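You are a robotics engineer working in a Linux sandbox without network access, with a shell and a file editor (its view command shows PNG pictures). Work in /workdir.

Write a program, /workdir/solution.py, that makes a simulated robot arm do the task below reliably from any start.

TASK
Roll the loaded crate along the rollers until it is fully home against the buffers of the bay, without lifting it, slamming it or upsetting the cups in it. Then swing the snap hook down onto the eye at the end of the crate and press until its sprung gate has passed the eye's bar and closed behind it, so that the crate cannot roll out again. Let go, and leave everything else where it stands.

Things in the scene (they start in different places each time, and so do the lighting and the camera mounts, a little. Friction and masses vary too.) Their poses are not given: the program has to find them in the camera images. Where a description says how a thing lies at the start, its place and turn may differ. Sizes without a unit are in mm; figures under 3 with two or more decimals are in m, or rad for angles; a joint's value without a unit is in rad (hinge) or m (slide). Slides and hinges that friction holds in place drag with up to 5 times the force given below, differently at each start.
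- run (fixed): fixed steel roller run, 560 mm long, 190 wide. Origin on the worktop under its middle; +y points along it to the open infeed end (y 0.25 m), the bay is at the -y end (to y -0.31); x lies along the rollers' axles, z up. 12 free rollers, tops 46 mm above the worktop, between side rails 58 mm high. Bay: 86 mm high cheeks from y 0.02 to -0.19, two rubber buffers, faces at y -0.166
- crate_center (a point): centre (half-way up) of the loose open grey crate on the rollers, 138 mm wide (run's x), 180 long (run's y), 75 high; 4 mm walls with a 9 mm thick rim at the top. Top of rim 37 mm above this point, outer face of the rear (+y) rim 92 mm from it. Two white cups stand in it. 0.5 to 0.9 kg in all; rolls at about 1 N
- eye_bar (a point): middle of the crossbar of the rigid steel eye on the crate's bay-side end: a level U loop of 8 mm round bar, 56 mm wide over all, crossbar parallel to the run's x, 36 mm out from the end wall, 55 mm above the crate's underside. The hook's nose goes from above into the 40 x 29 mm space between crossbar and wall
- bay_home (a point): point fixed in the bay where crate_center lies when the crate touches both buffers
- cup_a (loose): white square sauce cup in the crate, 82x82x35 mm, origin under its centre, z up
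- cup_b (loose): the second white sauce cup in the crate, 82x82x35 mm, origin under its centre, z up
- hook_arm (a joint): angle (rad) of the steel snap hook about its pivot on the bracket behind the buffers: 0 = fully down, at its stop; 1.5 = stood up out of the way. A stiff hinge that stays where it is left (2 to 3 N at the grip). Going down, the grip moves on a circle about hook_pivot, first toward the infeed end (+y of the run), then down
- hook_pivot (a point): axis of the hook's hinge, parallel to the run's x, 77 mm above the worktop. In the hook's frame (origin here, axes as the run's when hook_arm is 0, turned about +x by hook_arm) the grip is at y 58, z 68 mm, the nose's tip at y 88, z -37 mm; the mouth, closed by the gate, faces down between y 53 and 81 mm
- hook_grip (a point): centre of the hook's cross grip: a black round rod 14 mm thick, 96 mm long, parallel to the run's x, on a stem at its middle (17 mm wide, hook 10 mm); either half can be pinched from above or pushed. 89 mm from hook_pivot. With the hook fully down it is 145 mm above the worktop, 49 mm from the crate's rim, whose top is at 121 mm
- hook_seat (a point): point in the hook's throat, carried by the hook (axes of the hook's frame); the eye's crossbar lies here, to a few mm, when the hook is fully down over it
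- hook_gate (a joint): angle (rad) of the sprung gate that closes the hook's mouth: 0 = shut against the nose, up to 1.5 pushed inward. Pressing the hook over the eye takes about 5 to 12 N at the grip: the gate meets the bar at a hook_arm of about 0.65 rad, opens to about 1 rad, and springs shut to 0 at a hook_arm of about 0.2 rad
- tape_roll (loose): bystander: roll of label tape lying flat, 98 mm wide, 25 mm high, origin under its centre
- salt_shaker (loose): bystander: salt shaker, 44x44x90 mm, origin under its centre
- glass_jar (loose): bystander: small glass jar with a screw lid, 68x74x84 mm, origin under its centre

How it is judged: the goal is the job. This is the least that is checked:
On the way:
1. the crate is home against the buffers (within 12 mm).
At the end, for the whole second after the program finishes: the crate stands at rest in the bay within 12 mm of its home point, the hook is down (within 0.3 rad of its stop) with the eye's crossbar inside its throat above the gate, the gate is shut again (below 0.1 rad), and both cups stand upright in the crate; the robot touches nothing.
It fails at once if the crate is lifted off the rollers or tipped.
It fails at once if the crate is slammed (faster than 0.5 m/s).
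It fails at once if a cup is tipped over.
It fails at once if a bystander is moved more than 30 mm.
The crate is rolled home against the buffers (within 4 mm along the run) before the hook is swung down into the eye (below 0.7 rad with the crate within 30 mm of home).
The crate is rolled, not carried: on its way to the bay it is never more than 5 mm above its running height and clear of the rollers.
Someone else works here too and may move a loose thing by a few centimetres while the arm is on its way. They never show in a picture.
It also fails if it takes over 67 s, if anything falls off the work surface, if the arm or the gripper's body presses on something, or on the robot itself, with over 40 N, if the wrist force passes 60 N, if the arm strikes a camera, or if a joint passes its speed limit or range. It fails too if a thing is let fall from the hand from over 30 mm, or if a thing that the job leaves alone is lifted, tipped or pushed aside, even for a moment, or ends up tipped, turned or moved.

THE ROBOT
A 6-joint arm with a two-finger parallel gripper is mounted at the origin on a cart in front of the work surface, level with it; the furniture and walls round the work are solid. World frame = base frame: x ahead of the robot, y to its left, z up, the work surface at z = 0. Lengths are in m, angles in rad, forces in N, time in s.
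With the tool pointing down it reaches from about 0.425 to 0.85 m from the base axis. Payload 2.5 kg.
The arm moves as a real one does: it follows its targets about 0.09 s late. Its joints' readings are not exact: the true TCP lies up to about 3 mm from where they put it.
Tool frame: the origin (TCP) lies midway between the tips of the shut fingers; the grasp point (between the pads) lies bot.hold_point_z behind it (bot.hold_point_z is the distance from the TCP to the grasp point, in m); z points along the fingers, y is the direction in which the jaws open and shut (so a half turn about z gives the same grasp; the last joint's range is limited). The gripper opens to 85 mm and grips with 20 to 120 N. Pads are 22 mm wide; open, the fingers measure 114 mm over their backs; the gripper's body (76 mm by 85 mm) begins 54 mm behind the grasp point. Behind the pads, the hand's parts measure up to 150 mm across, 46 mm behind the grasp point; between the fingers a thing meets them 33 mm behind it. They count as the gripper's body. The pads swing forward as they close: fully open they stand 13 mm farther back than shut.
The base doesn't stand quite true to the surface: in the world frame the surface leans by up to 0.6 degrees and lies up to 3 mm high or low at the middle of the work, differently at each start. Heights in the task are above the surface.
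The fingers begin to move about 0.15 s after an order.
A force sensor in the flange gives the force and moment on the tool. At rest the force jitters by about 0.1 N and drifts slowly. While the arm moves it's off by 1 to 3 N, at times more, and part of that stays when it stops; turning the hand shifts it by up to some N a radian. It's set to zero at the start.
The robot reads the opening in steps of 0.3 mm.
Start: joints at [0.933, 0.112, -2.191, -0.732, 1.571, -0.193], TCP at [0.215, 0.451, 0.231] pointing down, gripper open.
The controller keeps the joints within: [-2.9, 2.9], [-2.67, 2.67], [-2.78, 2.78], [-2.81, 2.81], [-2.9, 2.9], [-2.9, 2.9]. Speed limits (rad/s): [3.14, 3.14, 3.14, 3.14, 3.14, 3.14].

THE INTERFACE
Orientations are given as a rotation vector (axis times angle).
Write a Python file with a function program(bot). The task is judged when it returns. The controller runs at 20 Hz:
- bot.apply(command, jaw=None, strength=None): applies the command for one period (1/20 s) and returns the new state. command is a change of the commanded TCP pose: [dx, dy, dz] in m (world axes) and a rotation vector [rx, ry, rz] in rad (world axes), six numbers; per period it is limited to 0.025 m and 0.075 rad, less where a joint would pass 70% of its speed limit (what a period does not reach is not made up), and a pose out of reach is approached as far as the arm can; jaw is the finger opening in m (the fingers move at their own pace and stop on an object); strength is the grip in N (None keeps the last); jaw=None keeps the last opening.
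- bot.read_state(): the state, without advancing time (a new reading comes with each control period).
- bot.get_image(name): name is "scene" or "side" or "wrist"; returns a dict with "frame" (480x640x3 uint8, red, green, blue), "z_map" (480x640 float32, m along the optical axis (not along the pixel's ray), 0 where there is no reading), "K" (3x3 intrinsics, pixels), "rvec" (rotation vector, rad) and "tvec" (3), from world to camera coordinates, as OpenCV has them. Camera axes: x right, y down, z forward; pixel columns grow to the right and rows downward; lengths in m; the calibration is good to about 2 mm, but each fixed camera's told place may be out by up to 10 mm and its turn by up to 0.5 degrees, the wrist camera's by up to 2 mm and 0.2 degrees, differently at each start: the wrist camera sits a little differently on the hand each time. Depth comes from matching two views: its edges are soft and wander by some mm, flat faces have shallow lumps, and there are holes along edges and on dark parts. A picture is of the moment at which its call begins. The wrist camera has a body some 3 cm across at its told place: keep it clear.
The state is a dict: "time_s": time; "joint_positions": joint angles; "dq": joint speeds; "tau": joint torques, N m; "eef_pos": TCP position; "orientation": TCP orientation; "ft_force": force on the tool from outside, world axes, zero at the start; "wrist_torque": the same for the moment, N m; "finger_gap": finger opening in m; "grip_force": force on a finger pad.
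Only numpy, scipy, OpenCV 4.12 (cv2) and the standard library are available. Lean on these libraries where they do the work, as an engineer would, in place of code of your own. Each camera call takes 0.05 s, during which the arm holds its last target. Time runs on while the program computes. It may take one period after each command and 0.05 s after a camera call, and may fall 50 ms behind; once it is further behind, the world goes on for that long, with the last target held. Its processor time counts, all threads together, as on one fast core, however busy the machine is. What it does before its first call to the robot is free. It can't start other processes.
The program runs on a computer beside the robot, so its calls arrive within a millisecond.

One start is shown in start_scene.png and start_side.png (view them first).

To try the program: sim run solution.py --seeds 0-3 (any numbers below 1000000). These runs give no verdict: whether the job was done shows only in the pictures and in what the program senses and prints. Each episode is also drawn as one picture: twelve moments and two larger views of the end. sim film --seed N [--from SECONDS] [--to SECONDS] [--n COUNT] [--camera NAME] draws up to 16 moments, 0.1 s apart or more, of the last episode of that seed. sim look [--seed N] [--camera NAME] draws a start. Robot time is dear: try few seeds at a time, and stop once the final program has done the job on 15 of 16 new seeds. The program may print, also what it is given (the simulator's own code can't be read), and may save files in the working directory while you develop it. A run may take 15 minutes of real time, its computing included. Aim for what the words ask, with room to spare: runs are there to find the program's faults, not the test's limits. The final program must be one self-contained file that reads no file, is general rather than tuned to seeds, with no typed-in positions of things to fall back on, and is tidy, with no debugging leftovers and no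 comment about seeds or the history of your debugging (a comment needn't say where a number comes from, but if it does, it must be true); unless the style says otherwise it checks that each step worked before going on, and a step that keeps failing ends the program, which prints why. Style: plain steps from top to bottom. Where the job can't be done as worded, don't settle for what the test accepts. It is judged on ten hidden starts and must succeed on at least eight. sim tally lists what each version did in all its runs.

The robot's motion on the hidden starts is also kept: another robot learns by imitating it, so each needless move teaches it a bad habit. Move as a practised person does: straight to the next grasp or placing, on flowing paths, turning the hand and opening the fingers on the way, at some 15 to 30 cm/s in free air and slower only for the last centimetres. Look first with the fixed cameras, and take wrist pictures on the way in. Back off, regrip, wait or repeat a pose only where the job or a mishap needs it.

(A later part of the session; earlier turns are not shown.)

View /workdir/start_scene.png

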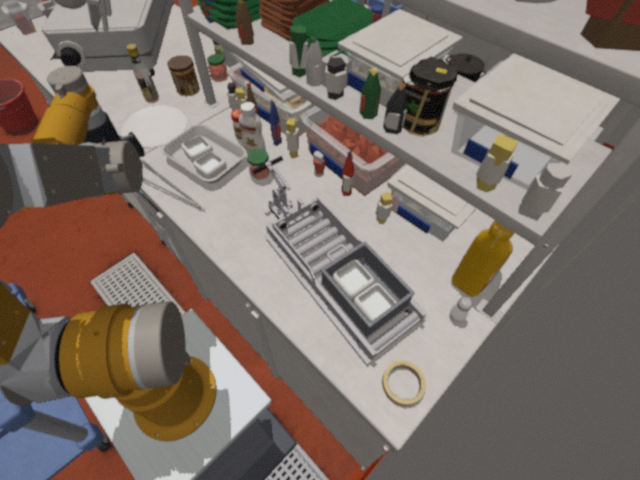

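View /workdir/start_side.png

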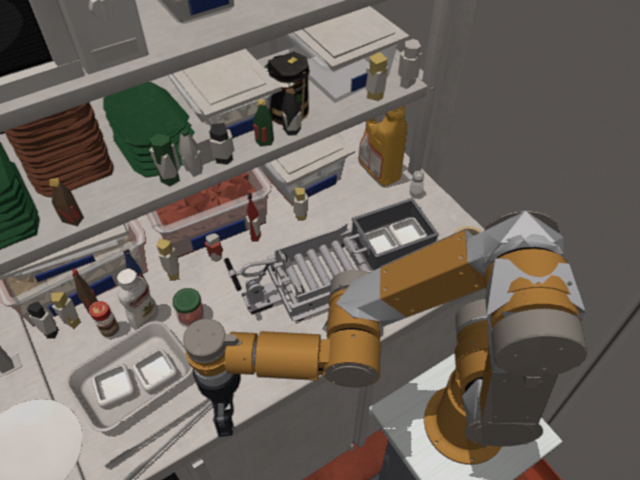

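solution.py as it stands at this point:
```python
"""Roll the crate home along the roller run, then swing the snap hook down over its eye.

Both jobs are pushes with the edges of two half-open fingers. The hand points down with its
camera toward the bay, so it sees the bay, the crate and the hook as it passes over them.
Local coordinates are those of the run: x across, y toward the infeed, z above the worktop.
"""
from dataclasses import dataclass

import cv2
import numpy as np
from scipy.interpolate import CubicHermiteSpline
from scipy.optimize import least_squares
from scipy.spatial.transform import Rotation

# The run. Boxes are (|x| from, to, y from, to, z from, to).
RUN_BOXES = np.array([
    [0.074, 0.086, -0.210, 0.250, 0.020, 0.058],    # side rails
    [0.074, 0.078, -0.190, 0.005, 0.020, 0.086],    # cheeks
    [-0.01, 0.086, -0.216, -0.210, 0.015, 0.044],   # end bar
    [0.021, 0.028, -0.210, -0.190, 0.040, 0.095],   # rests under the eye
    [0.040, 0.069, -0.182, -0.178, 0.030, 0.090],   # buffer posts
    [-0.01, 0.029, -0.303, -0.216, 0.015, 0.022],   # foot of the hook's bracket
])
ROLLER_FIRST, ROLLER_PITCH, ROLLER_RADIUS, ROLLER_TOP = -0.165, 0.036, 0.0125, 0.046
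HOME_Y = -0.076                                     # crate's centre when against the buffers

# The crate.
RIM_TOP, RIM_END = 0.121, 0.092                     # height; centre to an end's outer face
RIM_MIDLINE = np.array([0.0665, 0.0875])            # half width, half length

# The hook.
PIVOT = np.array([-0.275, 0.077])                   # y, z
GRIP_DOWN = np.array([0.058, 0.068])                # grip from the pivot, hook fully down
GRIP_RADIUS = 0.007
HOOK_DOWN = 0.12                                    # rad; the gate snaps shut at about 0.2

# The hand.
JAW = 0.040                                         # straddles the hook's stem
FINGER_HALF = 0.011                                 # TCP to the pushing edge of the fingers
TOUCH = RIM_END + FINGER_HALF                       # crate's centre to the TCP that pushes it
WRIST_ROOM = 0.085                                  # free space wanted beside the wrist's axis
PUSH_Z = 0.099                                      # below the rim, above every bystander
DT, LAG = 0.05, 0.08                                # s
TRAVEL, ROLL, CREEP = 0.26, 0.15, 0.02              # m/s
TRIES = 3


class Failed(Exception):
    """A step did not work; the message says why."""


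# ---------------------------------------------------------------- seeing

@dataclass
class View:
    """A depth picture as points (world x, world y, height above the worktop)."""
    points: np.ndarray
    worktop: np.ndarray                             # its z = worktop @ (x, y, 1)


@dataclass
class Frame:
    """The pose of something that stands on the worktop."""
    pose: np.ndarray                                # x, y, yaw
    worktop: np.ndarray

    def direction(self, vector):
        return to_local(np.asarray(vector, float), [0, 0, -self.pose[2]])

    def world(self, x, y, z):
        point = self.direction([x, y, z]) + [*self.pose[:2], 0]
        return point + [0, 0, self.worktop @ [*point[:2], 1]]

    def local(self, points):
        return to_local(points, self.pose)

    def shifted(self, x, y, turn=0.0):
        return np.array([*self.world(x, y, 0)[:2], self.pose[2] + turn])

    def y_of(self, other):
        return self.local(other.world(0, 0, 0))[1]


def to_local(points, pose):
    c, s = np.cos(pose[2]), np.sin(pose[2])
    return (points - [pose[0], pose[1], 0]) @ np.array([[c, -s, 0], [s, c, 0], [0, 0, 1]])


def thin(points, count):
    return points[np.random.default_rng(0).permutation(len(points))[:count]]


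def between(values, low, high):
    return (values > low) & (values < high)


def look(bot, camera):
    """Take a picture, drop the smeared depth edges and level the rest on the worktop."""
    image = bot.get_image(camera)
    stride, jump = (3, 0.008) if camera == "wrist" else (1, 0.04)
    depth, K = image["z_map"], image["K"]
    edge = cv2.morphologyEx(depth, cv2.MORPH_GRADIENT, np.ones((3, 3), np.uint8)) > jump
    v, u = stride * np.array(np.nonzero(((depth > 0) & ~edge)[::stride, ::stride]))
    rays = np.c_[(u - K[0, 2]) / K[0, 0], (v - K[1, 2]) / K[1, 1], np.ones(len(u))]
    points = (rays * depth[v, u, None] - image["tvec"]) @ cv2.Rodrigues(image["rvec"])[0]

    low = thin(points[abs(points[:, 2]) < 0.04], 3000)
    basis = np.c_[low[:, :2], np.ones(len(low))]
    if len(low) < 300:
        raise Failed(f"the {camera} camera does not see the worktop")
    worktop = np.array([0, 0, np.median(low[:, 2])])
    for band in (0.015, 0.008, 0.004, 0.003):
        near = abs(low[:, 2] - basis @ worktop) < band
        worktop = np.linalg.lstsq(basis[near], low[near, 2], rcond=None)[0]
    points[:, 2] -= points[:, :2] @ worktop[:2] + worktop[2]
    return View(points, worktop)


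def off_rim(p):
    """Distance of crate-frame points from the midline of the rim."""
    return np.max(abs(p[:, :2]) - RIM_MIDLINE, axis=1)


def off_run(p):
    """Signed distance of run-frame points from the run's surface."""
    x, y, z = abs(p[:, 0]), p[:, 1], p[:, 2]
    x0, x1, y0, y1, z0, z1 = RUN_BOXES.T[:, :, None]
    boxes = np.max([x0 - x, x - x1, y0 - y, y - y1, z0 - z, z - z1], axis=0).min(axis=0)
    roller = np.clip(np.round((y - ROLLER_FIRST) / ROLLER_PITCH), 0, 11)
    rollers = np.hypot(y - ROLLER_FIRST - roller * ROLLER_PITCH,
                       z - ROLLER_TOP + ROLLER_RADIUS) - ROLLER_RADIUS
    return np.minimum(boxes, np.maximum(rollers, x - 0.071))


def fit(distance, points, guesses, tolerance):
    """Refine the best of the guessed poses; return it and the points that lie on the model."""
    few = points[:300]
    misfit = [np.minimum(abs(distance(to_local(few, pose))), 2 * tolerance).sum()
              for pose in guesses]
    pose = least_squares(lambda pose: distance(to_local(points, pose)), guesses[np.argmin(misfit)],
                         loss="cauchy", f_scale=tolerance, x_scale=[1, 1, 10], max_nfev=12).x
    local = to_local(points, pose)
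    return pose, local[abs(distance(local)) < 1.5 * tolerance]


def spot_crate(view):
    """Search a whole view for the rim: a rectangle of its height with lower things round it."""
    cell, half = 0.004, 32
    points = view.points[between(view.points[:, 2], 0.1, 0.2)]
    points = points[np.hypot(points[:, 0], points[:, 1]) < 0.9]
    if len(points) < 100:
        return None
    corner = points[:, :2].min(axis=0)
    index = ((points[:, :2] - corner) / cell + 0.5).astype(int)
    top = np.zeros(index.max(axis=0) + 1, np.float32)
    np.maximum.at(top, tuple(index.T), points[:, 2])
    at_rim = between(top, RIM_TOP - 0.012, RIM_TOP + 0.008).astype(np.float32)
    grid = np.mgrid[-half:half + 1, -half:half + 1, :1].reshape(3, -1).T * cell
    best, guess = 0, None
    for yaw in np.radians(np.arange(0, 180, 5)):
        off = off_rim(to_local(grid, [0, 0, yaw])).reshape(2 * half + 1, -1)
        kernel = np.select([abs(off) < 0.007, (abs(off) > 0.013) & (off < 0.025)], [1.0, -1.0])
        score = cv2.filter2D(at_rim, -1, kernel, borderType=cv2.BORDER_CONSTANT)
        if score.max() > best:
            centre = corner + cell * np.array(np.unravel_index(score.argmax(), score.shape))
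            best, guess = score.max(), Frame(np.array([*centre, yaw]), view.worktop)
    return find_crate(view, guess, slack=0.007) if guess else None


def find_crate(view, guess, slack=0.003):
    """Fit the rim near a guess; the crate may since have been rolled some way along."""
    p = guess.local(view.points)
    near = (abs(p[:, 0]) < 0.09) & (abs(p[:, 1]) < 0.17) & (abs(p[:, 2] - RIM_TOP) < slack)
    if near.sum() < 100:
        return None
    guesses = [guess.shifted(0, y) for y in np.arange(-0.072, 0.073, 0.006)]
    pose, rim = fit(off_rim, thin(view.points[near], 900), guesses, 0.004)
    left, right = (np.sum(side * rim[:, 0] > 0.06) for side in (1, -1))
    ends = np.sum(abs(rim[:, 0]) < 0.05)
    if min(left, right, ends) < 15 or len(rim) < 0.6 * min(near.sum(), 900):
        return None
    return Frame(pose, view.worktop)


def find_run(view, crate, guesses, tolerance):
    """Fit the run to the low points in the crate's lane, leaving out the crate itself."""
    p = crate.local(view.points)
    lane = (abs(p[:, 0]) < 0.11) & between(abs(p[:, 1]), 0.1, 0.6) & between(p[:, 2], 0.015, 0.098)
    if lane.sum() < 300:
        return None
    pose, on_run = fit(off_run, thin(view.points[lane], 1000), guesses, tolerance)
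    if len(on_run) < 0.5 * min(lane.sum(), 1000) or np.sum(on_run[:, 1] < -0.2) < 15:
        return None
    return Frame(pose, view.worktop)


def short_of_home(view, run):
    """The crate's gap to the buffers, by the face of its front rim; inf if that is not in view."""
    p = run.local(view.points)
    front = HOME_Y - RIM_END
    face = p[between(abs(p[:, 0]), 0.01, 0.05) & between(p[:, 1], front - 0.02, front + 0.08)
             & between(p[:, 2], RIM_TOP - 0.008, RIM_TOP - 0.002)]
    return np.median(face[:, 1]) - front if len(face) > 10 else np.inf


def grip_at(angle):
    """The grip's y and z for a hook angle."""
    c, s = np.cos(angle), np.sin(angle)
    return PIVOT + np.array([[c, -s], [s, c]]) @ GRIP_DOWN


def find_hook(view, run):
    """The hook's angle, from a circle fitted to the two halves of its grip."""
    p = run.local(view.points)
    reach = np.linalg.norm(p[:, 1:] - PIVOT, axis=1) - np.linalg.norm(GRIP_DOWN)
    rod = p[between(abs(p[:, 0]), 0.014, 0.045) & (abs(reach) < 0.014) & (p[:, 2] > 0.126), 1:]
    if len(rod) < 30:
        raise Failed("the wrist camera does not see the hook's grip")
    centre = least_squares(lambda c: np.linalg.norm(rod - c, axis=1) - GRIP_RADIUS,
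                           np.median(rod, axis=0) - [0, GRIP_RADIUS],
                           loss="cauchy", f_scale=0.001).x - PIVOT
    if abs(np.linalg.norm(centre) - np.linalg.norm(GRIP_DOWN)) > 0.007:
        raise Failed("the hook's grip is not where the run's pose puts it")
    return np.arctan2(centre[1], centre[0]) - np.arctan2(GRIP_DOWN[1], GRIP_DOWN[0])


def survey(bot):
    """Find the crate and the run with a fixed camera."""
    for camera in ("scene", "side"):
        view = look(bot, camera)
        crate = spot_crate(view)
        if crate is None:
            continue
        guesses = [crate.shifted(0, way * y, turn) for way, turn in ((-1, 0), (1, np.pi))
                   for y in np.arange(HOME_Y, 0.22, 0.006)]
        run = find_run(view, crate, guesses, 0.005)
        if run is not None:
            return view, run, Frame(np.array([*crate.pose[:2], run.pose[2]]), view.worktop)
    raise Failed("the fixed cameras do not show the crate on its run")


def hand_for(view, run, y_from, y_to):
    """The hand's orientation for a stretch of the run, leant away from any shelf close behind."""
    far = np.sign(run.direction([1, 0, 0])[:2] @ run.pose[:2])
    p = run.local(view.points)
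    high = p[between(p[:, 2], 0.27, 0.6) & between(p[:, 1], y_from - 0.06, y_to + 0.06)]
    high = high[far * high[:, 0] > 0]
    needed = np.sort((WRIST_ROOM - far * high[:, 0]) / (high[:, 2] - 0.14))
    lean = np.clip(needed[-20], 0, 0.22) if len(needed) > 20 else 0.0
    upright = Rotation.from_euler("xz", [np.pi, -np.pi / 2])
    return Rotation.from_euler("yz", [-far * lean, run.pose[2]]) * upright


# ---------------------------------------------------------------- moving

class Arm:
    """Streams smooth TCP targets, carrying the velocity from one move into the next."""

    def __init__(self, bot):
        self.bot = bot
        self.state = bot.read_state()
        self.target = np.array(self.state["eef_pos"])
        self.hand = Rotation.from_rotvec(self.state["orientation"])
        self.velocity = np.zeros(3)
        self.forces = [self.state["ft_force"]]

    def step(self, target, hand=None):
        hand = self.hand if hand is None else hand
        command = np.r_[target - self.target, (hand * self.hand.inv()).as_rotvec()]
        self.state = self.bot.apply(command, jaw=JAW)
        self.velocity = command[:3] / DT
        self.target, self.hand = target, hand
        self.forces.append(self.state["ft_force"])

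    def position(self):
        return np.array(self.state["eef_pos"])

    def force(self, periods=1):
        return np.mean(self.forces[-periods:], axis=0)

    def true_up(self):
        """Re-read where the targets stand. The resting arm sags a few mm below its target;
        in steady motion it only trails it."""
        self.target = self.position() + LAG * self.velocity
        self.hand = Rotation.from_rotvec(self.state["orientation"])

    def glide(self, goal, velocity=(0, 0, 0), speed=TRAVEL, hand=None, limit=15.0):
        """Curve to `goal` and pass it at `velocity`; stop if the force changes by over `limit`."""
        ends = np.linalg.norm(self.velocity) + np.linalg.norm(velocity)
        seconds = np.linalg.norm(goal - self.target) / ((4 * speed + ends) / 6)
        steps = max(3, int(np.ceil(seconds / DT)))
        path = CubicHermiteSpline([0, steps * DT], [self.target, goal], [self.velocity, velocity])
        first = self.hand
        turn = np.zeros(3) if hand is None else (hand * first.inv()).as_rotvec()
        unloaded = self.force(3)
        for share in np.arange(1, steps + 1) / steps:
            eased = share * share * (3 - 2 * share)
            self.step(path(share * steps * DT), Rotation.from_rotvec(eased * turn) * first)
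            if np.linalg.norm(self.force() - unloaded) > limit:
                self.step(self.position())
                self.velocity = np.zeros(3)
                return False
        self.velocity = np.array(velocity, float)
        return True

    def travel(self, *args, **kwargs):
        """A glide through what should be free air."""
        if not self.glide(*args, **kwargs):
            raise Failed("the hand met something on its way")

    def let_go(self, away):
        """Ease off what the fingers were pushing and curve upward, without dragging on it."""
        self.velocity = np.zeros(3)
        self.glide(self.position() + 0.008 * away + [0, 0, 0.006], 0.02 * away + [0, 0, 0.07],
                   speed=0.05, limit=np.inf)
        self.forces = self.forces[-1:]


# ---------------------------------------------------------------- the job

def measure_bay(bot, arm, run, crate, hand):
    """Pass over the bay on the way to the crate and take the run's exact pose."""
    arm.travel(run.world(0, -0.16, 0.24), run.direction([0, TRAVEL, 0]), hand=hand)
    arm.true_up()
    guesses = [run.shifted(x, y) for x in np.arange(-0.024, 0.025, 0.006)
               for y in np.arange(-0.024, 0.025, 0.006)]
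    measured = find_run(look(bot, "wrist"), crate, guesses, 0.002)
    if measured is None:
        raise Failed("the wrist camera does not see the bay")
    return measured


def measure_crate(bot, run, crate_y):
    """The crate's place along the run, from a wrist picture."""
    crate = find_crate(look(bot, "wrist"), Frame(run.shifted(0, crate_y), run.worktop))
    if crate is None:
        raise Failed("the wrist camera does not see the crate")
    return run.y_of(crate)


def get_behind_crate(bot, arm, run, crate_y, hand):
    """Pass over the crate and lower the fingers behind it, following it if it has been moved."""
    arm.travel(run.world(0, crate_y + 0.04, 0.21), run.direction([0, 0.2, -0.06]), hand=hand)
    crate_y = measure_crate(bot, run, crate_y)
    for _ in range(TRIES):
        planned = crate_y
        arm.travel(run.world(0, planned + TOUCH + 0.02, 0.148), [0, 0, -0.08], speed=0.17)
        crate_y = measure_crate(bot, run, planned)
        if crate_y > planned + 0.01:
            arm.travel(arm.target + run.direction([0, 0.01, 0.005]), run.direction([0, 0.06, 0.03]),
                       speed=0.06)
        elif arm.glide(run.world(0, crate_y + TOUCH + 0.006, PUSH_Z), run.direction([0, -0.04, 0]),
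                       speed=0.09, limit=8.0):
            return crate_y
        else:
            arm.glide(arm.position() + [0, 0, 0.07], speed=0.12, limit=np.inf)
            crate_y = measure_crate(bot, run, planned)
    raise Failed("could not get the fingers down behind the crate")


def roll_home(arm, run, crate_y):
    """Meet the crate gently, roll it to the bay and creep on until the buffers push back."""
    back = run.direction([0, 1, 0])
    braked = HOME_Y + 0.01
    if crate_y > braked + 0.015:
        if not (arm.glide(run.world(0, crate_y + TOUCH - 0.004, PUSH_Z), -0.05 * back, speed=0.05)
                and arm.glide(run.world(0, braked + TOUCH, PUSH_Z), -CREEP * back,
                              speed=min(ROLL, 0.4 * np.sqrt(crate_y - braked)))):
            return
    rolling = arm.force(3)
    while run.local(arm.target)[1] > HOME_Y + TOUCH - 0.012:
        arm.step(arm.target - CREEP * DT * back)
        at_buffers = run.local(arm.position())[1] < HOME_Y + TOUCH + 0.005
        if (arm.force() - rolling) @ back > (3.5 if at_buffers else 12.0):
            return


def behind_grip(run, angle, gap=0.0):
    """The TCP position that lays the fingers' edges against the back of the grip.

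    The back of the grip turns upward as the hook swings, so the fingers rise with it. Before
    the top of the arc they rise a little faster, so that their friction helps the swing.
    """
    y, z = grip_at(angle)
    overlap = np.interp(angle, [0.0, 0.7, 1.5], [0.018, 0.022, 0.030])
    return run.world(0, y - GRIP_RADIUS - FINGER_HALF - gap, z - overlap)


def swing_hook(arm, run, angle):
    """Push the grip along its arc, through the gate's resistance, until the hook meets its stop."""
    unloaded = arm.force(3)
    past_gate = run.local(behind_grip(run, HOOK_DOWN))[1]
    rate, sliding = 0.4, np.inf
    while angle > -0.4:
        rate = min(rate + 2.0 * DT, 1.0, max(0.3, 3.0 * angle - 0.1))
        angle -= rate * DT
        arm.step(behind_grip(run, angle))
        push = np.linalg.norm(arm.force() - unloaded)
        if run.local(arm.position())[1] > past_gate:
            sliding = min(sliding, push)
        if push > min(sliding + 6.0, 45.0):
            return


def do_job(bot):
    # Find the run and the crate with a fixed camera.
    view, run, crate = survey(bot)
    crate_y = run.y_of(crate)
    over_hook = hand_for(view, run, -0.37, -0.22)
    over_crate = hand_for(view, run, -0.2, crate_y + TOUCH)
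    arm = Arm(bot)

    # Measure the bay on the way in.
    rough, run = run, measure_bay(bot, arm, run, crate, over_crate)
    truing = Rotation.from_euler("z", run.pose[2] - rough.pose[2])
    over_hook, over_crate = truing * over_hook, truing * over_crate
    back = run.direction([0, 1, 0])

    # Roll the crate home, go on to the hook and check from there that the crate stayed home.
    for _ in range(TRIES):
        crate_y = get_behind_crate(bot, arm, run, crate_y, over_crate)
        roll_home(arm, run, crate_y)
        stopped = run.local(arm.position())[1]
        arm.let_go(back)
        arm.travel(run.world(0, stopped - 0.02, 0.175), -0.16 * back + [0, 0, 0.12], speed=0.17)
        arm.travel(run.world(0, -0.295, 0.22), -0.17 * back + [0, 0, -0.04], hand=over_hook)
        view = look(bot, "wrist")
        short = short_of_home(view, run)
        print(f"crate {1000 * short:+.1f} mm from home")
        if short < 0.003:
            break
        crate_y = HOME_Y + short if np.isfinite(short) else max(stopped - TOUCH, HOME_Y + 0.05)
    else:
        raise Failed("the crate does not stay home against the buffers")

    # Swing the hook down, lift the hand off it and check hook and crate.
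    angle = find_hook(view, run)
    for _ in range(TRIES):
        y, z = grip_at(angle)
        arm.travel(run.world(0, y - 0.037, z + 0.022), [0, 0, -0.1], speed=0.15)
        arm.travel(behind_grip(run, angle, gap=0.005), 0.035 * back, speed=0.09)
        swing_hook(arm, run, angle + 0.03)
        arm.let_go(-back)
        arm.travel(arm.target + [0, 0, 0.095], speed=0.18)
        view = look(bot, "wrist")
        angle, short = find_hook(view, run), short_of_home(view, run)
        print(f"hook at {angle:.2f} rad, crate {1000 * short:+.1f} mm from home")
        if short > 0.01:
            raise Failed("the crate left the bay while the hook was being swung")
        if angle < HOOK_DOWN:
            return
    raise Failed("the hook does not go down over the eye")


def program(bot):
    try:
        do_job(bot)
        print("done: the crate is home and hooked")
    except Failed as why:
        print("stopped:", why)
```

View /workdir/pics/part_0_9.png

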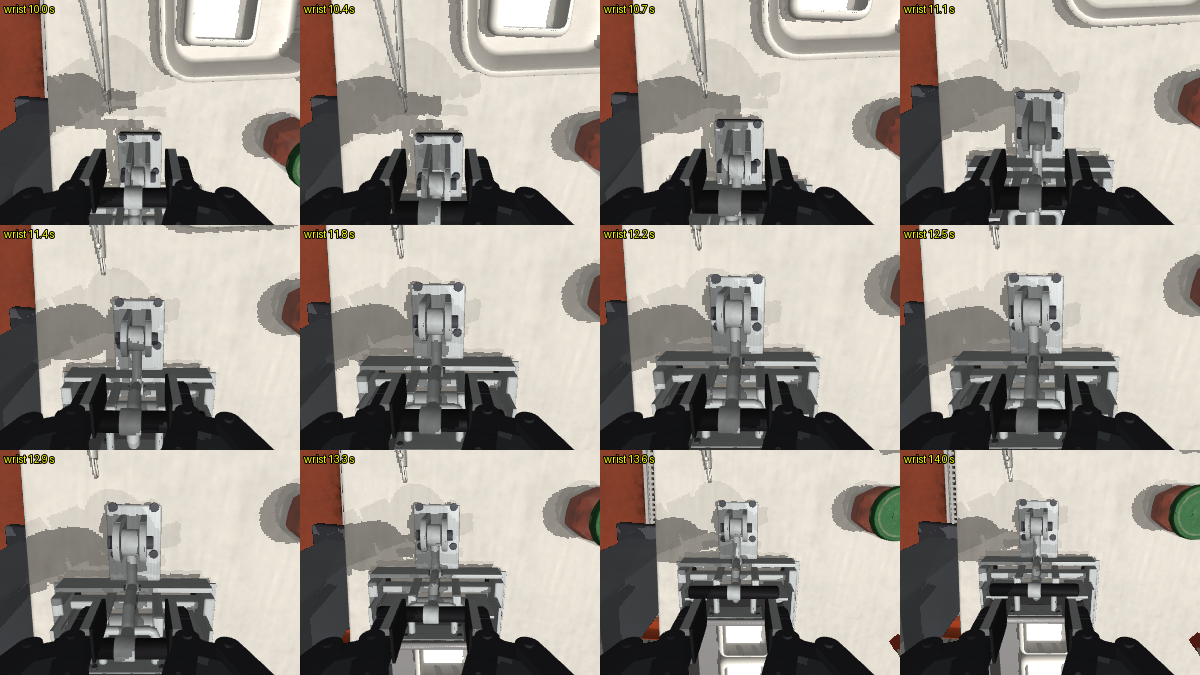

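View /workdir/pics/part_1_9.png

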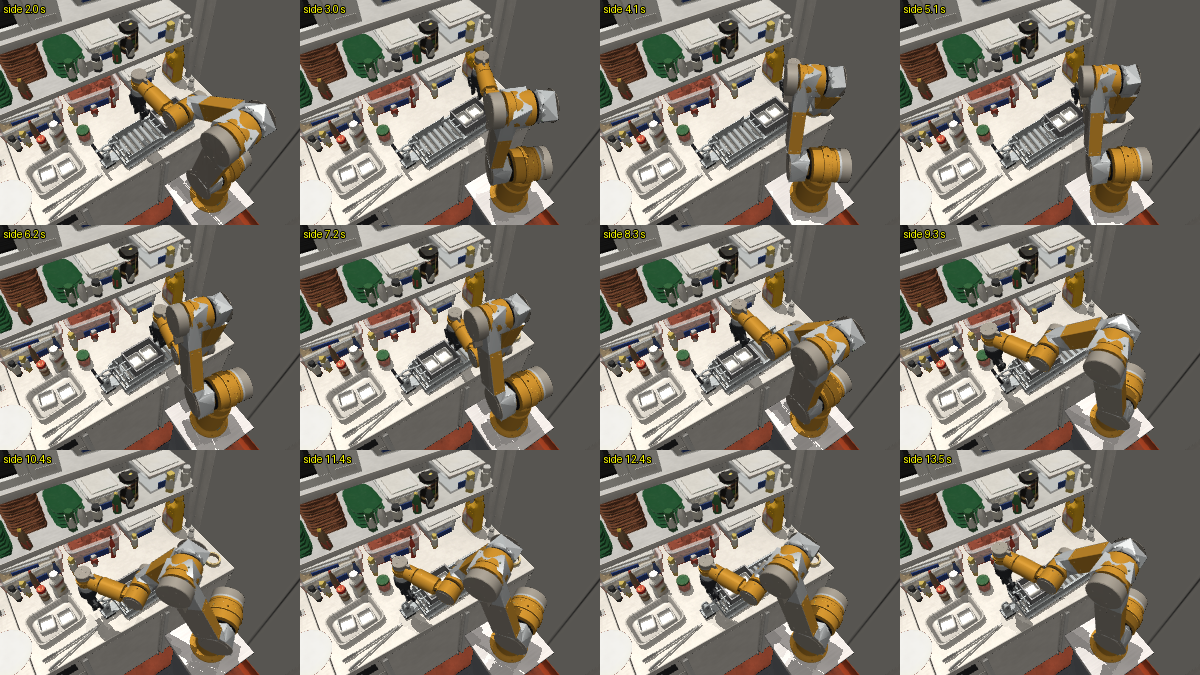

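```bash
cd /workdir; python3 - <<'E'
s=open('solution.py').read()
def rep(a,b):
    global s
    assert s.count(a)==1,a
    s=s.replace(a,b)
rep("[0.018, 0.022, 0.030]","[0.020, 0.021, 0.030]")
rep('''        if not (arm.glide(run.world(0, crate_y + TOUCH - 0.004, PUSH_Z), -0.05 * back, speed=0.05)
                and arm.glide(run.world(0, braked + TOUCH, PUSH_Z), -CREEP * back,
                              speed=min(ROLL, 0.4 * np.sqrt(crate_y - braked)))):
            return
''','''        if not arm.glide(run.world(0, crate_y + TOUCH - 0.004, PUSH_Z), -0.05 * back, speed=0.05):
            return
        speed = min(ROLL, 0.4 * np.sqrt(crate_y - braked))      # so it brakes without coasting on
        if not arm.glide(run.world(0, braked + TOUCH, PUSH_Z), -CREEP * back, speed=speed):
            return
        arm.true_up()
''')
rep('''"""Re-read where the targets stand. The resting arm sags a few mm below its target;
        in steady motion it only trails it."""''','''"""Re-read where the target stands. The arm starts a few mm off it, but in steady
        motion it only trails it."""''')
rep('''    if len(low) < 300:
        raise Failed(f"the {camera} camera does not see the worktop")
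''','')
rep('''    basis = np.c_[low''','''    if len(low) < 300:
        raise Failed(f"the {camera} camera does not see the worktop")
    basis = np.c_[low''')
open('solution.py','w').write(s)
E
sim run solution.py --seeds 100-103; sim run solution.py --seeds 104-107
```

```text
seed 100: ran (15.37 s, 0.12 s of it while the program computed)
  peaks (forces smoothed over 0.04 s; joint_speed as a share of its limit): {'wrist_N': 19.81, 'joint_speed': 0.25}
  printed:
    crate -0.5 mm from home
    hook at 0.01 rad, crate -0.0 mm from home
    done: the crate is home and hooked
seed 101: ran (15.09 s, 0.09 s of it while the program computed)
  peaks (forces smoothed over 0.04 s; joint_speed as a share of its limit): {'wrist_N': 17.01, 'joint_speed': 0.32}
  printed:
    crate -1.4 mm from home
    hook at 0.01 rad, crate -0.2 mm from home
    done: the crate is home and hooked
seed 102: ran (14.96 s, 0.11 s of it while the program computed)
  peaks (forces smoothed over 0.04 s; joint_speed as a share of its limit): {'wrist_N': 15.81, 'joint_speed': 0.29}
  printed:
    crate +0.1 mm from home
    hook at 0.00 rad, crate +0.5 mm from home
    done: the crate is home and hooked
seed 103: ran (14.62 s, 0.12 s of it while the program computed)
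  peaks (forces smoothed over 0.04 s; joint_speed as a share of its limit): {'wrist_N': 18.7, 'joint_speed': 0.31}
  printed:
    crate -1.2 mm from home
    hook at 0.01 rad, crate -0.2 mm from home
    done: the crate is home and hooked
seed 100 drawn, picture: /workdir/pics/film_24_100.png
seed 101 drawn, picture: /workdir/pics/film_24_101.png
seed 102 drawn, picture: /workdir/pics/film_24_102.png
seed 103 drawn, picture: /workdir/pics/film_24_103.png
4 run
seed 104: ran (14.98 s, 0.13 s of it while the program computed)
  peaks (forces smoothed over 0.04 s; joint_speed as a share of its limit): {'wrist_N': 15.24, 'joint_speed': 0.26}
  printed:
    crate -0.3 mm from home
    hook at 0.00 rad, crate +0.5 mm from home
    done: the crate is home and hooked
seed 105: ran (14.17 s, 0.12 s of it while the program computed)
  peaks (forces smoothed over 0.04 s; joint_speed as a share of its limit): {'wrist_N': 16.12, 'joint_speed': 0.3}
  printed:
    crate -0.8 mm from home
    hook at 0.00 rad, crate +0.6 mm from home
    done: the crate is home and hooked
seed 106: ran (14.47 s, 0.12 s of it while the program computed)
  peaks (forces smoothed over 0.04 s; joint_speed as a share of its limit): {'wrist_N': 11.49, 'joint_speed': 0.28}
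  printed:
    crate -0.5 mm from home
    hook at 0.00 rad, crate +0.6 mm from home
    done: the crate is home and hooked
seed 107: ran (14.12 s, 0.12 s of it while the program computed)
  peaks (forces smoothed over 0.04 s; joint_speed as a share of its limit): {'wrist_N': 14.46, 'joint_speed': 0.33}
  printed:
    crate -1.0 mm from home
    hook at 0.01 rad, crate +0.1 mm from home
    done: the crate is home and hooked
seed 104 drawn, picture: /workdir/pics/film_28_104.png
seed 105 drawn, picture: /workdir/pics/film_28_105.png
seed 106 drawn, picture: /workdir/pics/film_28_106.png
seed 107 drawn, picture: /workdir/pics/film_28_107.png
4 run
```

```bash
cd /workdir; sim run solution.py --seeds 108-111; sim run solution.py --seeds 112-115; python3 - <<'E'
import cv2,glob,numpy as np
fs=[glob.glob(f'pics/film_*_{s}.png')[0] for s in range(100,116)]
I=[cv2.imread(f) for f in fs]
W=[cv2.resize(i[675:,:600],(400,300)) for i in I]
cv2.imwrite('pics/ends.png',np.vstack([np.hstack(W[k:k+4]) for k in range(0,16,4)]))
W=[np.hstack([cv2.resize(i[40:210,90:270],None,fx=1.35,fy=1.35),cv2.resize(i[490:660,990:1170],None,fx=1.35,fy=1.35)]) for i in I]
cv2.imwrite('pics/ba.png',np.vstack([np.hstack(W[k:k+4]) for k in range(0,16,4)]))
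E
sim tally
```

View /workdir/pics/ends.png

View /workdir/pics/ba.png

```text
seed 108: ran (14.57 s, 0.12 s of it while the program computed)
  peaks (forces smoothed over 0.04 s; joint_speed as a share of its limit): {'wrist_N': 19.11, 'joint_speed': 0.25}
  printed:
    crate -0.6 mm from home
    hook at -0.00 rad, crate +0.7 mm from home
    done: the crate is home and hooked
seed 109: ran (14.71 s, 0.11 s of it while the program computed)
  peaks (forces smoothed over 0.04 s; joint_speed as a share of its limit): {'wrist_N': 17.11, 'joint_speed': 0.29}
  printed:
    crate -0.7 mm from home
    hook at 0.01 rad, crate +0.2 mm from home
    done: the crate is home and hooked
seed 110: ran (15.32 s, 0.12 s of it while the program computed)
  peaks (forces smoothed over 0.04 s; joint_speed as a share of its limit): {'wrist_N': 19.2, 'joint_speed': 0.3}
  printed:
    crate -0.6 mm from home
    hook at 0.00 rad, crate +0.2 mm from home
    done: the crate is home and hooked
seed 111: ran (14.17 s, 0.12 s of it while the program computed)
  peaks (forces smoothed over 0.04 s; joint_speed as a share of its limit): {'wrist_N': 11.86, 'joint_speed': 0.23}
  printed:
    crate -0.6 mm from home
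    hook at 0.00 rad, crate +0.4 mm from home
    done: the crate is home and hooked
seed 108 drawn, picture: /workdir/pics/film_32_108.png
seed 109 drawn, picture: /workdir/pics/film_32_109.png
seed 110 drawn, picture: /workdir/pics/film_32_110.png
seed 111 drawn, picture: /workdir/pics/film_32_111.png
4 run
seed 112: ran (14.52 s, 0.12 s of it while the program computed)
  peaks (forces smoothed over 0.04 s; joint_speed as a share of its limit): {'wrist_N': 15.32, 'joint_speed': 0.24}
  printed:
    crate -1.0 mm from home
    hook at 0.01 rad, crate -0.2 mm from home
    done: the crate is home and hooked
seed 113: ran (15.37 s, 0.12 s of it while the program computed)
  peaks (forces smoothed over 0.04 s; joint_speed as a share of its limit): {'wrist_N': 15.32, 'joint_speed': 0.32}
  printed:
    crate -0.3 mm from home
    hook at 0.00 rad, crate +0.2 mm from home
    done: the crate is home and hooked
seed 114: ran (14.97 s, 0.12 s of it while the program computed)
  peaks (forces smoothed over 0.04 s; joint_speed as a share of its limit): {'wrist_N': 14.95, 'joint_speed': 0.34}
  printed:
    crate -1.0 mm from home
    hook at 0.01 rad, crate +0.1 mm from home
    done: the crate is home and hooked
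seed 115: ran (14.77 s, 0.12 s of it while the program computed)
  peaks (forces smoothed over 0.04 s; joint_speed as a share of its limit): {'wrist_N': 14.65, 'joint_speed': 0.28}
  printed:
    crate -0.8 mm from home
    hook at 0.00 rad, crate +0.5 mm from home
    done: the crate is home and hooked
seed 112 drawn, picture: /workdir/pics/film_36_112.png
seed 113 drawn, picture: /workdir/pics/film_36_113.png
seed 114 drawn, picture: /workdir/pics/film_36_114.png
seed 115 drawn, picture: /workdir/pics/film_36_115.png
4 run
version 1, cap.py: 8 runs, on seeds 0-7; peak wrist force 0 N, highest fall 0 mm, largest shift of a thing to be left alone 0 mm
version 2, scan.py: 1 runs, on seeds 0; peak wrist force 1 N, highest fall 0 mm, largest shift of a thing to be left alone 0 mm
version 3, dev.py: 1 runs, on seeds 0; peak wrist force 21 N, highest fall 0 mm, largest shift of a thing to be left alone 0 mm
version 4, dev.py: 4 runs, on seeds 1-4; peak wrist force 24 N, highest fall 0 mm, largest shift of a thing to be left alone 0 mm
version 5, devf.py: 2 runs, on seeds 3,5; peak wrist force 26 N, highest fall 0 mm, largest shift of a thing to be left alone 0 mm
version 6, dev.py: 4 runs, on seeds 6-9; peak wrist force 20 N, highest fall 0 mm, largest shift of a thing to be left alone 0 mm
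version 7, solution.py as it stands: 16 runs, on seeds 100-115; peak wrist force 20 N, highest fall 0 mm, largest shift of a thing to be left alone 0 mm
```

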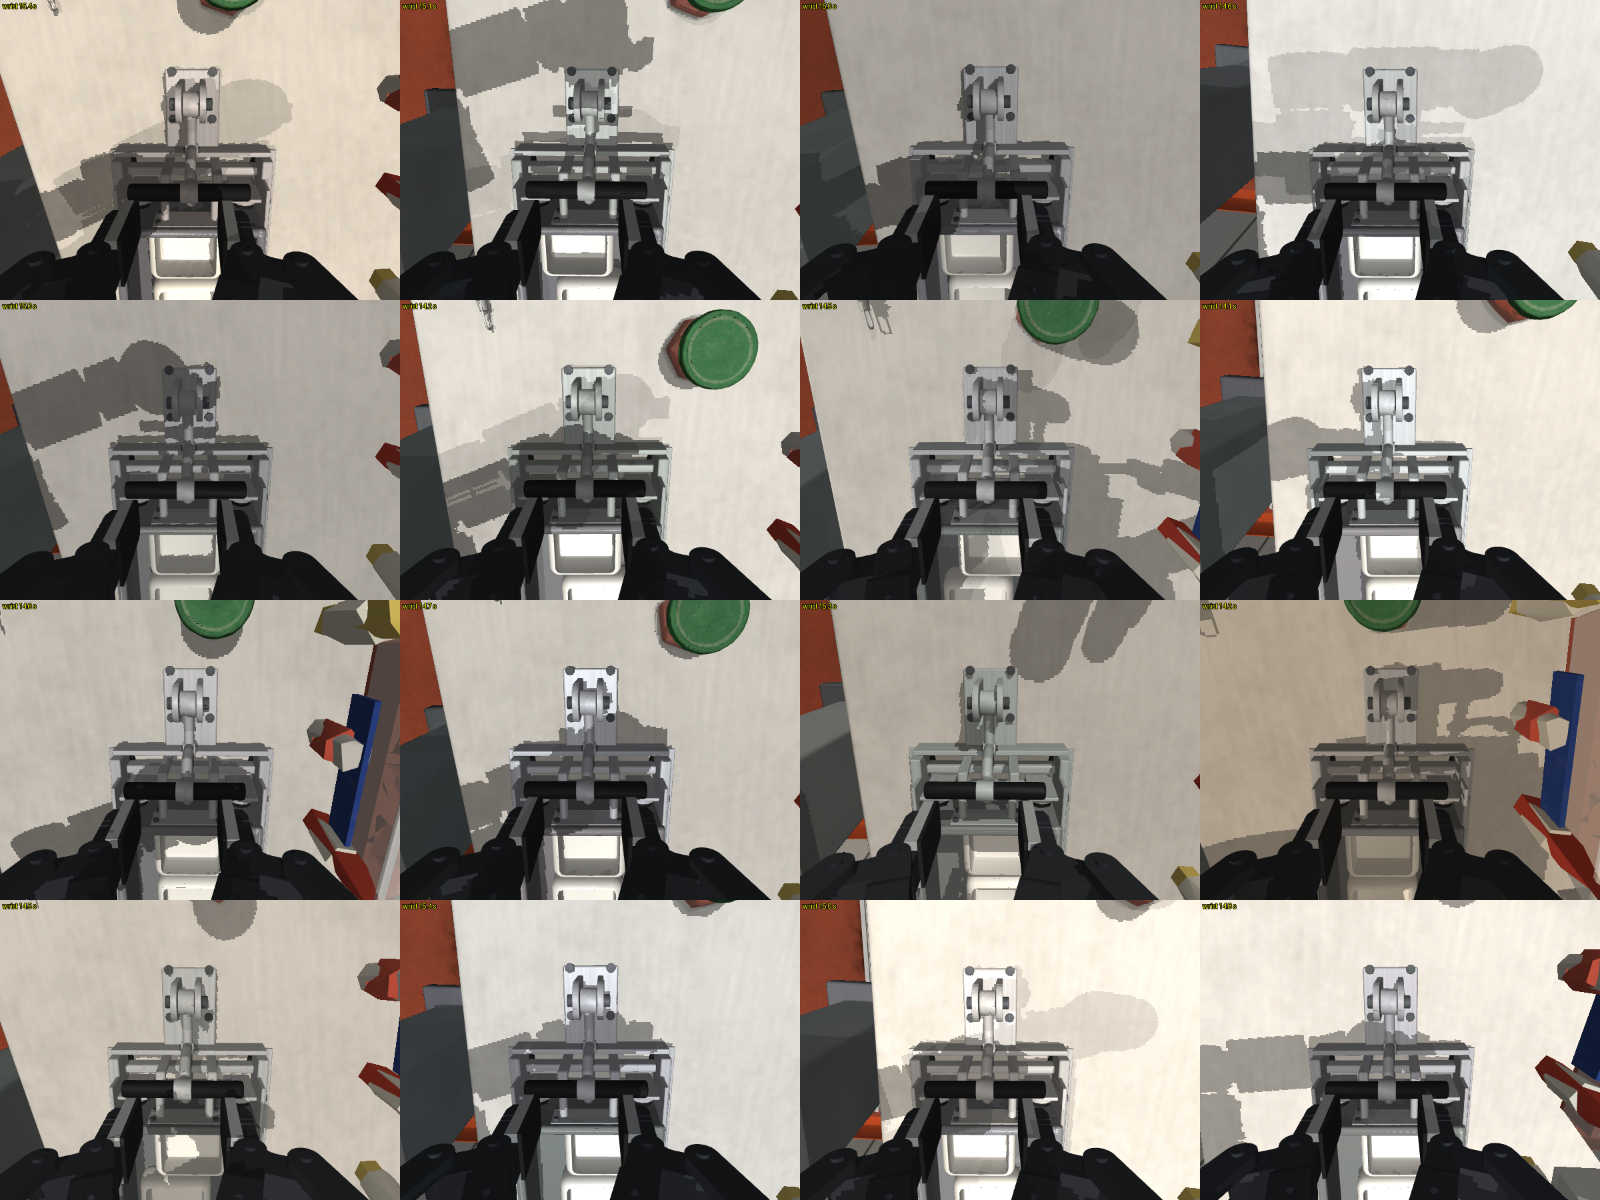

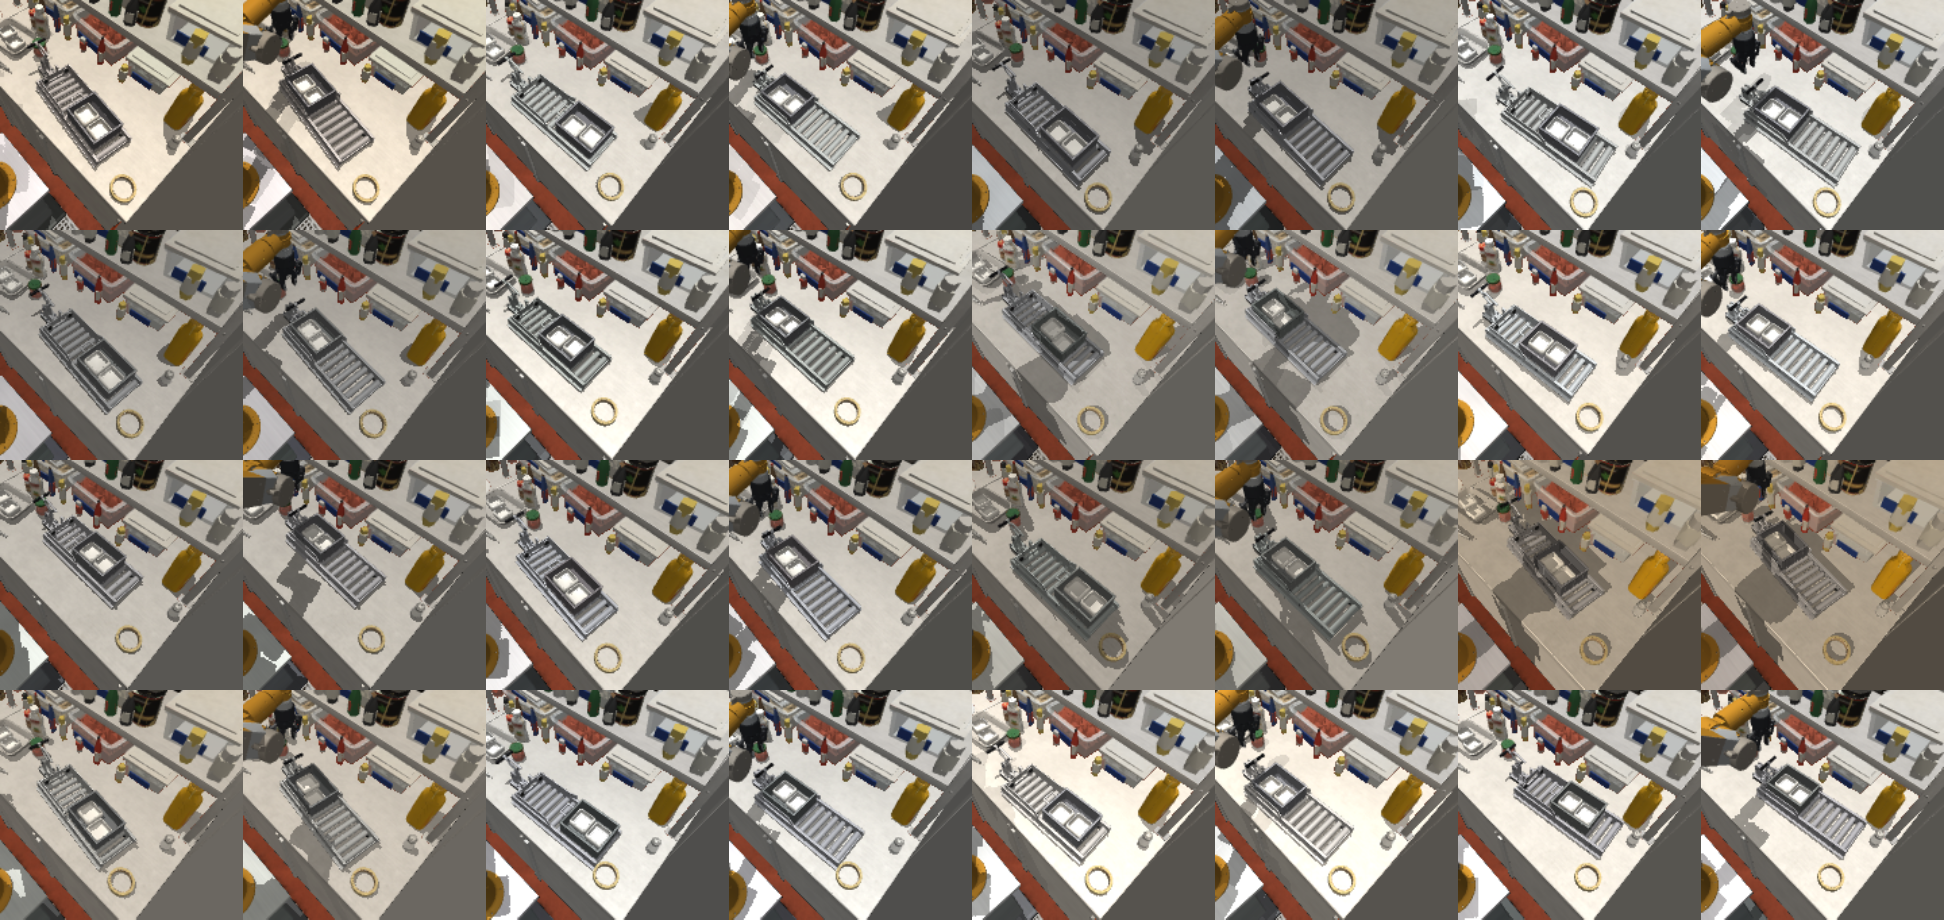

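```bash
cd /workdir; rm -f dev.py devf.py; sed -n '1,48p;255,460p' solution.py; grep -nE 'seed|pickle|open\(' solution.py
```

```text
"""Roll the crate home along the roller run, then swing the snap hook down over its eye.

Both jobs are pushes with the edges of two half-open fingers. The hand points down with its
camera toward the bay, so it sees the bay, the crate and the hook as it passes over them.
Local coordinates are those of the run: x across, y toward the infeed, z above the worktop.
"""
from dataclasses import dataclass

import cv2
import numpy as np
from scipy.interpolate import CubicHermiteSpline
from scipy.optimize import least_squares
from scipy.spatial.transform import Rotation

# The run. Boxes are (|x| from, to, y from, to, z from, to).
RUN_BOXES = np.array([
    [0.074, 0.086, -0.210, 0.250, 0.020, 0.058],    # side rails
    [0.074, 0.078, -0.190, 0.005, 0.020, 0.086],    # cheeks
    [-0.01, 0.086, -0.216, -0.210, 0.015, 0.044],   # end bar
    [0.021, 0.028, -0.210, -0.190, 0.040, 0.095],   # rests under the eye
    [0.040, 0.069, -0.182, -0.178, 0.030, 0.090],   # buffer posts
    [-0.01, 0.029, -0.303, -0.216, 0.015, 0.022],   # foot of the hook's bracket
])
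ROLLER_FIRST, ROLLER_PITCH, ROLLER_RADIUS, ROLLER_TOP = -0.165, 0.036, 0.0125, 0.046
HOME_Y = -0.076                                     # crate's centre when against the buffers

# The crate.
RIM_TOP, RIM_END = 0.121, 0.092                     # height; centre to an end's outer face
RIM_MIDLINE = np.array([0.0665, 0.0875])            # half width, half length

# The hook.
PIVOT = np.array([-0.275, 0.077])                   # y, z
GRIP_DOWN = np.array([0.058, 0.068])                # grip from the pivot, hook fully down
GRIP_RADIUS = 0.007
HOOK_DOWN = 0.12                                    # rad; the gate snaps shut at about 0.2

# The hand.
JAW = 0.040                                         # straddles the hook's stem
FINGER_HALF = 0.011                                 # TCP to the pushing edge of the fingers
TOUCH = RIM_END + FINGER_HALF                       # crate's centre to the TCP that pushes it
WRIST_ROOM = 0.085                                  # free space wanted beside the wrist's axis
PUSH_Z = 0.099                                      # below the rim, above every bystander
DT, LAG = 0.05, 0.08                                # s
TRAVEL, ROLL, CREEP = 0.26, 0.15, 0.02              # m/s
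TRIES = 3


class Failed(Exception):

class Arm:
    """Streams smooth TCP targets, carrying the velocity from one move into the next."""

    def __init__(self, bot):
        self.bot = bot
        self.state = bot.read_state()
        self.target = np.array(self.state["eef_pos"])
        self.hand = Rotation.from_rotvec(self.state["orientation"])
        self.velocity = np.zeros(3)
        self.forces = [self.state["ft_force"]]

    def step(self, target, hand=None):
        hand = self.hand if hand is None else hand
        command = np.r_[target - self.target, (hand * self.hand.inv()).as_rotvec()]
        self.state = self.bot.apply(command, jaw=JAW)
        self.velocity = command[:3] / DT
        self.target, self.hand = target, hand
        self.forces.append(self.state["ft_force"])

    def position(self):
        return np.array(self.state["eef_pos"])

    def force(self, periods=1):
        return np.mean(self.forces[-periods:], axis=0)

    def true_up(self):
        """Re-read where the target stands. The arm starts a few mm off it, but in steady
        motion it only trails it."""
        self.target = self.position() + LAG * self.velocity
        self.hand = Rotation.from_rotvec(self.state["orientation"])

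    def glide(self, goal, velocity=(0, 0, 0), speed=TRAVEL, hand=None, limit=15.0):
        """Curve to `goal` and pass it at `velocity`; stop if the force changes by over `limit`."""
        ends = np.linalg.norm(self.velocity) + np.linalg.norm(velocity)
        seconds = np.linalg.norm(goal - self.target) / ((4 * speed + ends) / 6)
        steps = max(3, int(np.ceil(seconds / DT)))
        path = CubicHermiteSpline([0, steps * DT], [self.target, goal], [self.velocity, velocity])
        first = self.hand
        turn = np.zeros(3) if hand is None else (hand * first.inv()).as_rotvec()
        unloaded = self.force(3)
        for share in np.arange(1, steps + 1) / steps:
            eased = share * share * (3 - 2 * share)
            self.step(path(share * steps * DT), Rotation.from_rotvec(eased * turn) * first)
            if np.linalg.norm(self.force() - unloaded) > limit:
                self.step(self.position())
                self.velocity = np.zeros(3)
                return False
        self.velocity = np.array(velocity, float)
        return True

    def travel(self, *args, **kwargs):
        """A glide through what should be free air."""
        if not self.glide(*args, **kwargs):
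            raise Failed("the hand met something on its way")

    def let_go(self, away):
        """Ease off what the fingers were pushing and curve upward, without dragging on it."""
        self.velocity = np.zeros(3)
        self.glide(self.position() + 0.008 * away + [0, 0, 0.006], 0.02 * away + [0, 0, 0.07],
                   speed=0.05, limit=np.inf)
        self.forces = self.forces[-1:]


# ---------------------------------------------------------------- the job

def measure_bay(bot, arm, run, crate, hand):
    """Pass over the bay on the way to the crate and take the run's exact pose."""
    arm.travel(run.world(0, -0.16, 0.24), run.direction([0, TRAVEL, 0]), hand=hand)
    arm.true_up()
    guesses = [run.shifted(x, y) for x in np.arange(-0.024, 0.025, 0.006)
               for y in np.arange(-0.024, 0.025, 0.006)]
    measured = find_run(look(bot, "wrist"), crate, guesses, 0.002)
    if measured is None:
        raise Failed("the wrist camera does not see the bay")
    return measured


def measure_crate(bot, run, crate_y):
    """The crate's place along the run, from a wrist picture."""
    crate = find_crate(look(bot, "wrist"), Frame(run.shifted(0, crate_y), run.worktop))
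    if crate is None:
        raise Failed("the wrist camera does not see the crate")
    return run.y_of(crate)


def get_behind_crate(bot, arm, run, crate_y, hand):
    """Pass over the crate and lower the fingers behind it, following it if it has been moved."""
    arm.travel(run.world(0, crate_y + 0.04, 0.21), run.direction([0, 0.2, -0.06]), hand=hand)
    crate_y = measure_crate(bot, run, crate_y)
    for _ in range(TRIES):
        planned = crate_y
        arm.travel(run.world(0, planned + TOUCH + 0.02, 0.148), [0, 0, -0.08], speed=0.17)
        crate_y = measure_crate(bot, run, planned)
        if crate_y > planned + 0.01:
            arm.travel(arm.target + run.direction([0, 0.01, 0.005]), run.direction([0, 0.06, 0.03]),
                       speed=0.06)
        elif arm.glide(run.world(0, crate_y + TOUCH + 0.006, PUSH_Z), run.direction([0, -0.04, 0]),
                       speed=0.09, limit=8.0):
            return crate_y
        else:
            arm.glide(arm.position() + [0, 0, 0.07], speed=0.12, limit=np.inf)
            crate_y = measure_crate(bot, run, planned)
    raise Failed("could not get the fingers down behind the crate")


def roll_home(arm, run, crate_y):
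    """Meet the crate gently, roll it to the bay and creep on until the buffers push back."""
    back = run.direction([0, 1, 0])
    braked = HOME_Y + 0.01
    if crate_y > braked + 0.015:
        if not arm.glide(run.world(0, crate_y + TOUCH - 0.004, PUSH_Z), -0.05 * back, speed=0.05):
            return
        speed = min(ROLL, 0.4 * np.sqrt(crate_y - braked))      # so it brakes without coasting on
        if not arm.glide(run.world(0, braked + TOUCH, PUSH_Z), -CREEP * back, speed=speed):
            return
        arm.true_up()
    rolling = arm.force(3)
    while run.local(arm.target)[1] > HOME_Y + TOUCH - 0.012:
        arm.step(arm.target - CREEP * DT * back)
        at_buffers = run.local(arm.position())[1] < HOME_Y + TOUCH + 0.005
        if (arm.force() - rolling) @ back > (3.5 if at_buffers else 12.0):
            return


def behind_grip(run, angle, gap=0.0):
    """The TCP position that lays the fingers' edges against the back of the grip.

    The back of the grip turns upward as the hook swings, so the fingers rise with it. Before
    the top of the arc they rise a little faster, so that their friction helps the swing.
    """
    y, z = grip_at(angle)
    overlap = np.interp(angle, [0.0, 0.7, 1.5], [0.020, 0.021, 0.030])
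    return run.world(0, y - GRIP_RADIUS - FINGER_HALF - gap, z - overlap)


def swing_hook(arm, run, angle):
    """Push the grip along its arc, through the gate's resistance, until the hook meets its stop."""
    unloaded = arm.force(3)
    past_gate = run.local(behind_grip(run, HOOK_DOWN))[1]
    rate, sliding = 0.4, np.inf
    while angle > -0.4:
        rate = min(rate + 2.0 * DT, 1.0, max(0.3, 3.0 * angle - 0.1))
        angle -= rate * DT
        arm.step(behind_grip(run, angle))
        push = np.linalg.norm(arm.force() - unloaded)
        if run.local(arm.position())[1] > past_gate:
            sliding = min(sliding, push)
        if push > min(sliding + 6.0, 45.0):
            return


def do_job(bot):
    # Find the run and the crate with a fixed camera.
    view, run, crate = survey(bot)
    crate_y = run.y_of(crate)
    over_hook = hand_for(view, run, -0.37, -0.22)
    over_crate = hand_for(view, run, -0.2, crate_y + TOUCH)
    arm = Arm(bot)

    # Measure the bay on the way in.
    rough, run = run, measure_bay(bot, arm, run, crate, over_crate)
    truing = Rotation.from_euler("z", run.pose[2] - rough.pose[2])
    over_hook, over_crate = truing * over_hook, truing * over_crate
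    back = run.direction([0, 1, 0])

    # Roll the crate home, go on to the hook and check from there that the crate stayed home.
    for _ in range(TRIES):
        crate_y = get_behind_crate(bot, arm, run, crate_y, over_crate)
        roll_home(arm, run, crate_y)
        stopped = run.local(arm.position())[1]
        arm.let_go(back)
        arm.travel(run.world(0, stopped - 0.02, 0.175), -0.16 * back + [0, 0, 0.12], speed=0.17)
        arm.travel(run.world(0, -0.295, 0.22), -0.17 * back + [0, 0, -0.04], hand=over_hook)
        view = look(bot, "wrist")
        short = short_of_home(view, run)
        print(f"crate {1000 * short:+.1f} mm from home")
        if short < 0.003:
            break
        crate_y = HOME_Y + short if np.isfinite(short) else max(stopped - TOUCH, HOME_Y + 0.05)
    else:
        raise Failed("the crate does not stay home against the buffers")

    # Swing the hook down, lift the hand off it and check hook and crate.
    angle = find_hook(view, run)
    for _ in range(TRIES):
        y, z = grip_at(angle)
        arm.travel(run.world(0, y - 0.037, z + 0.022), [0, 0, -0.1], speed=0.15)
        arm.travel(behind_grip(run, angle, gap=0.005), 0.035 * back, speed=0.09)
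        swing_hook(arm, run, angle + 0.03)
        arm.let_go(-back)
        arm.travel(arm.target + [0, 0, 0.095], speed=0.18)
        view = look(bot, "wrist")
        angle, short = find_hook(view, run), short_of_home(view, run)
        print(f"hook at {angle:.2f} rad, crate {1000 * short:+.1f} mm from home")
        if short > 0.01:
            raise Failed("the crate left the bay while the hook was being swung")
        if angle < HOOK_DOWN:
            return
    raise Failed("the hook does not go down over the eye")


def program(bot):
    try:
        do_job(bot)
        print("done: the crate is home and hooked")
```

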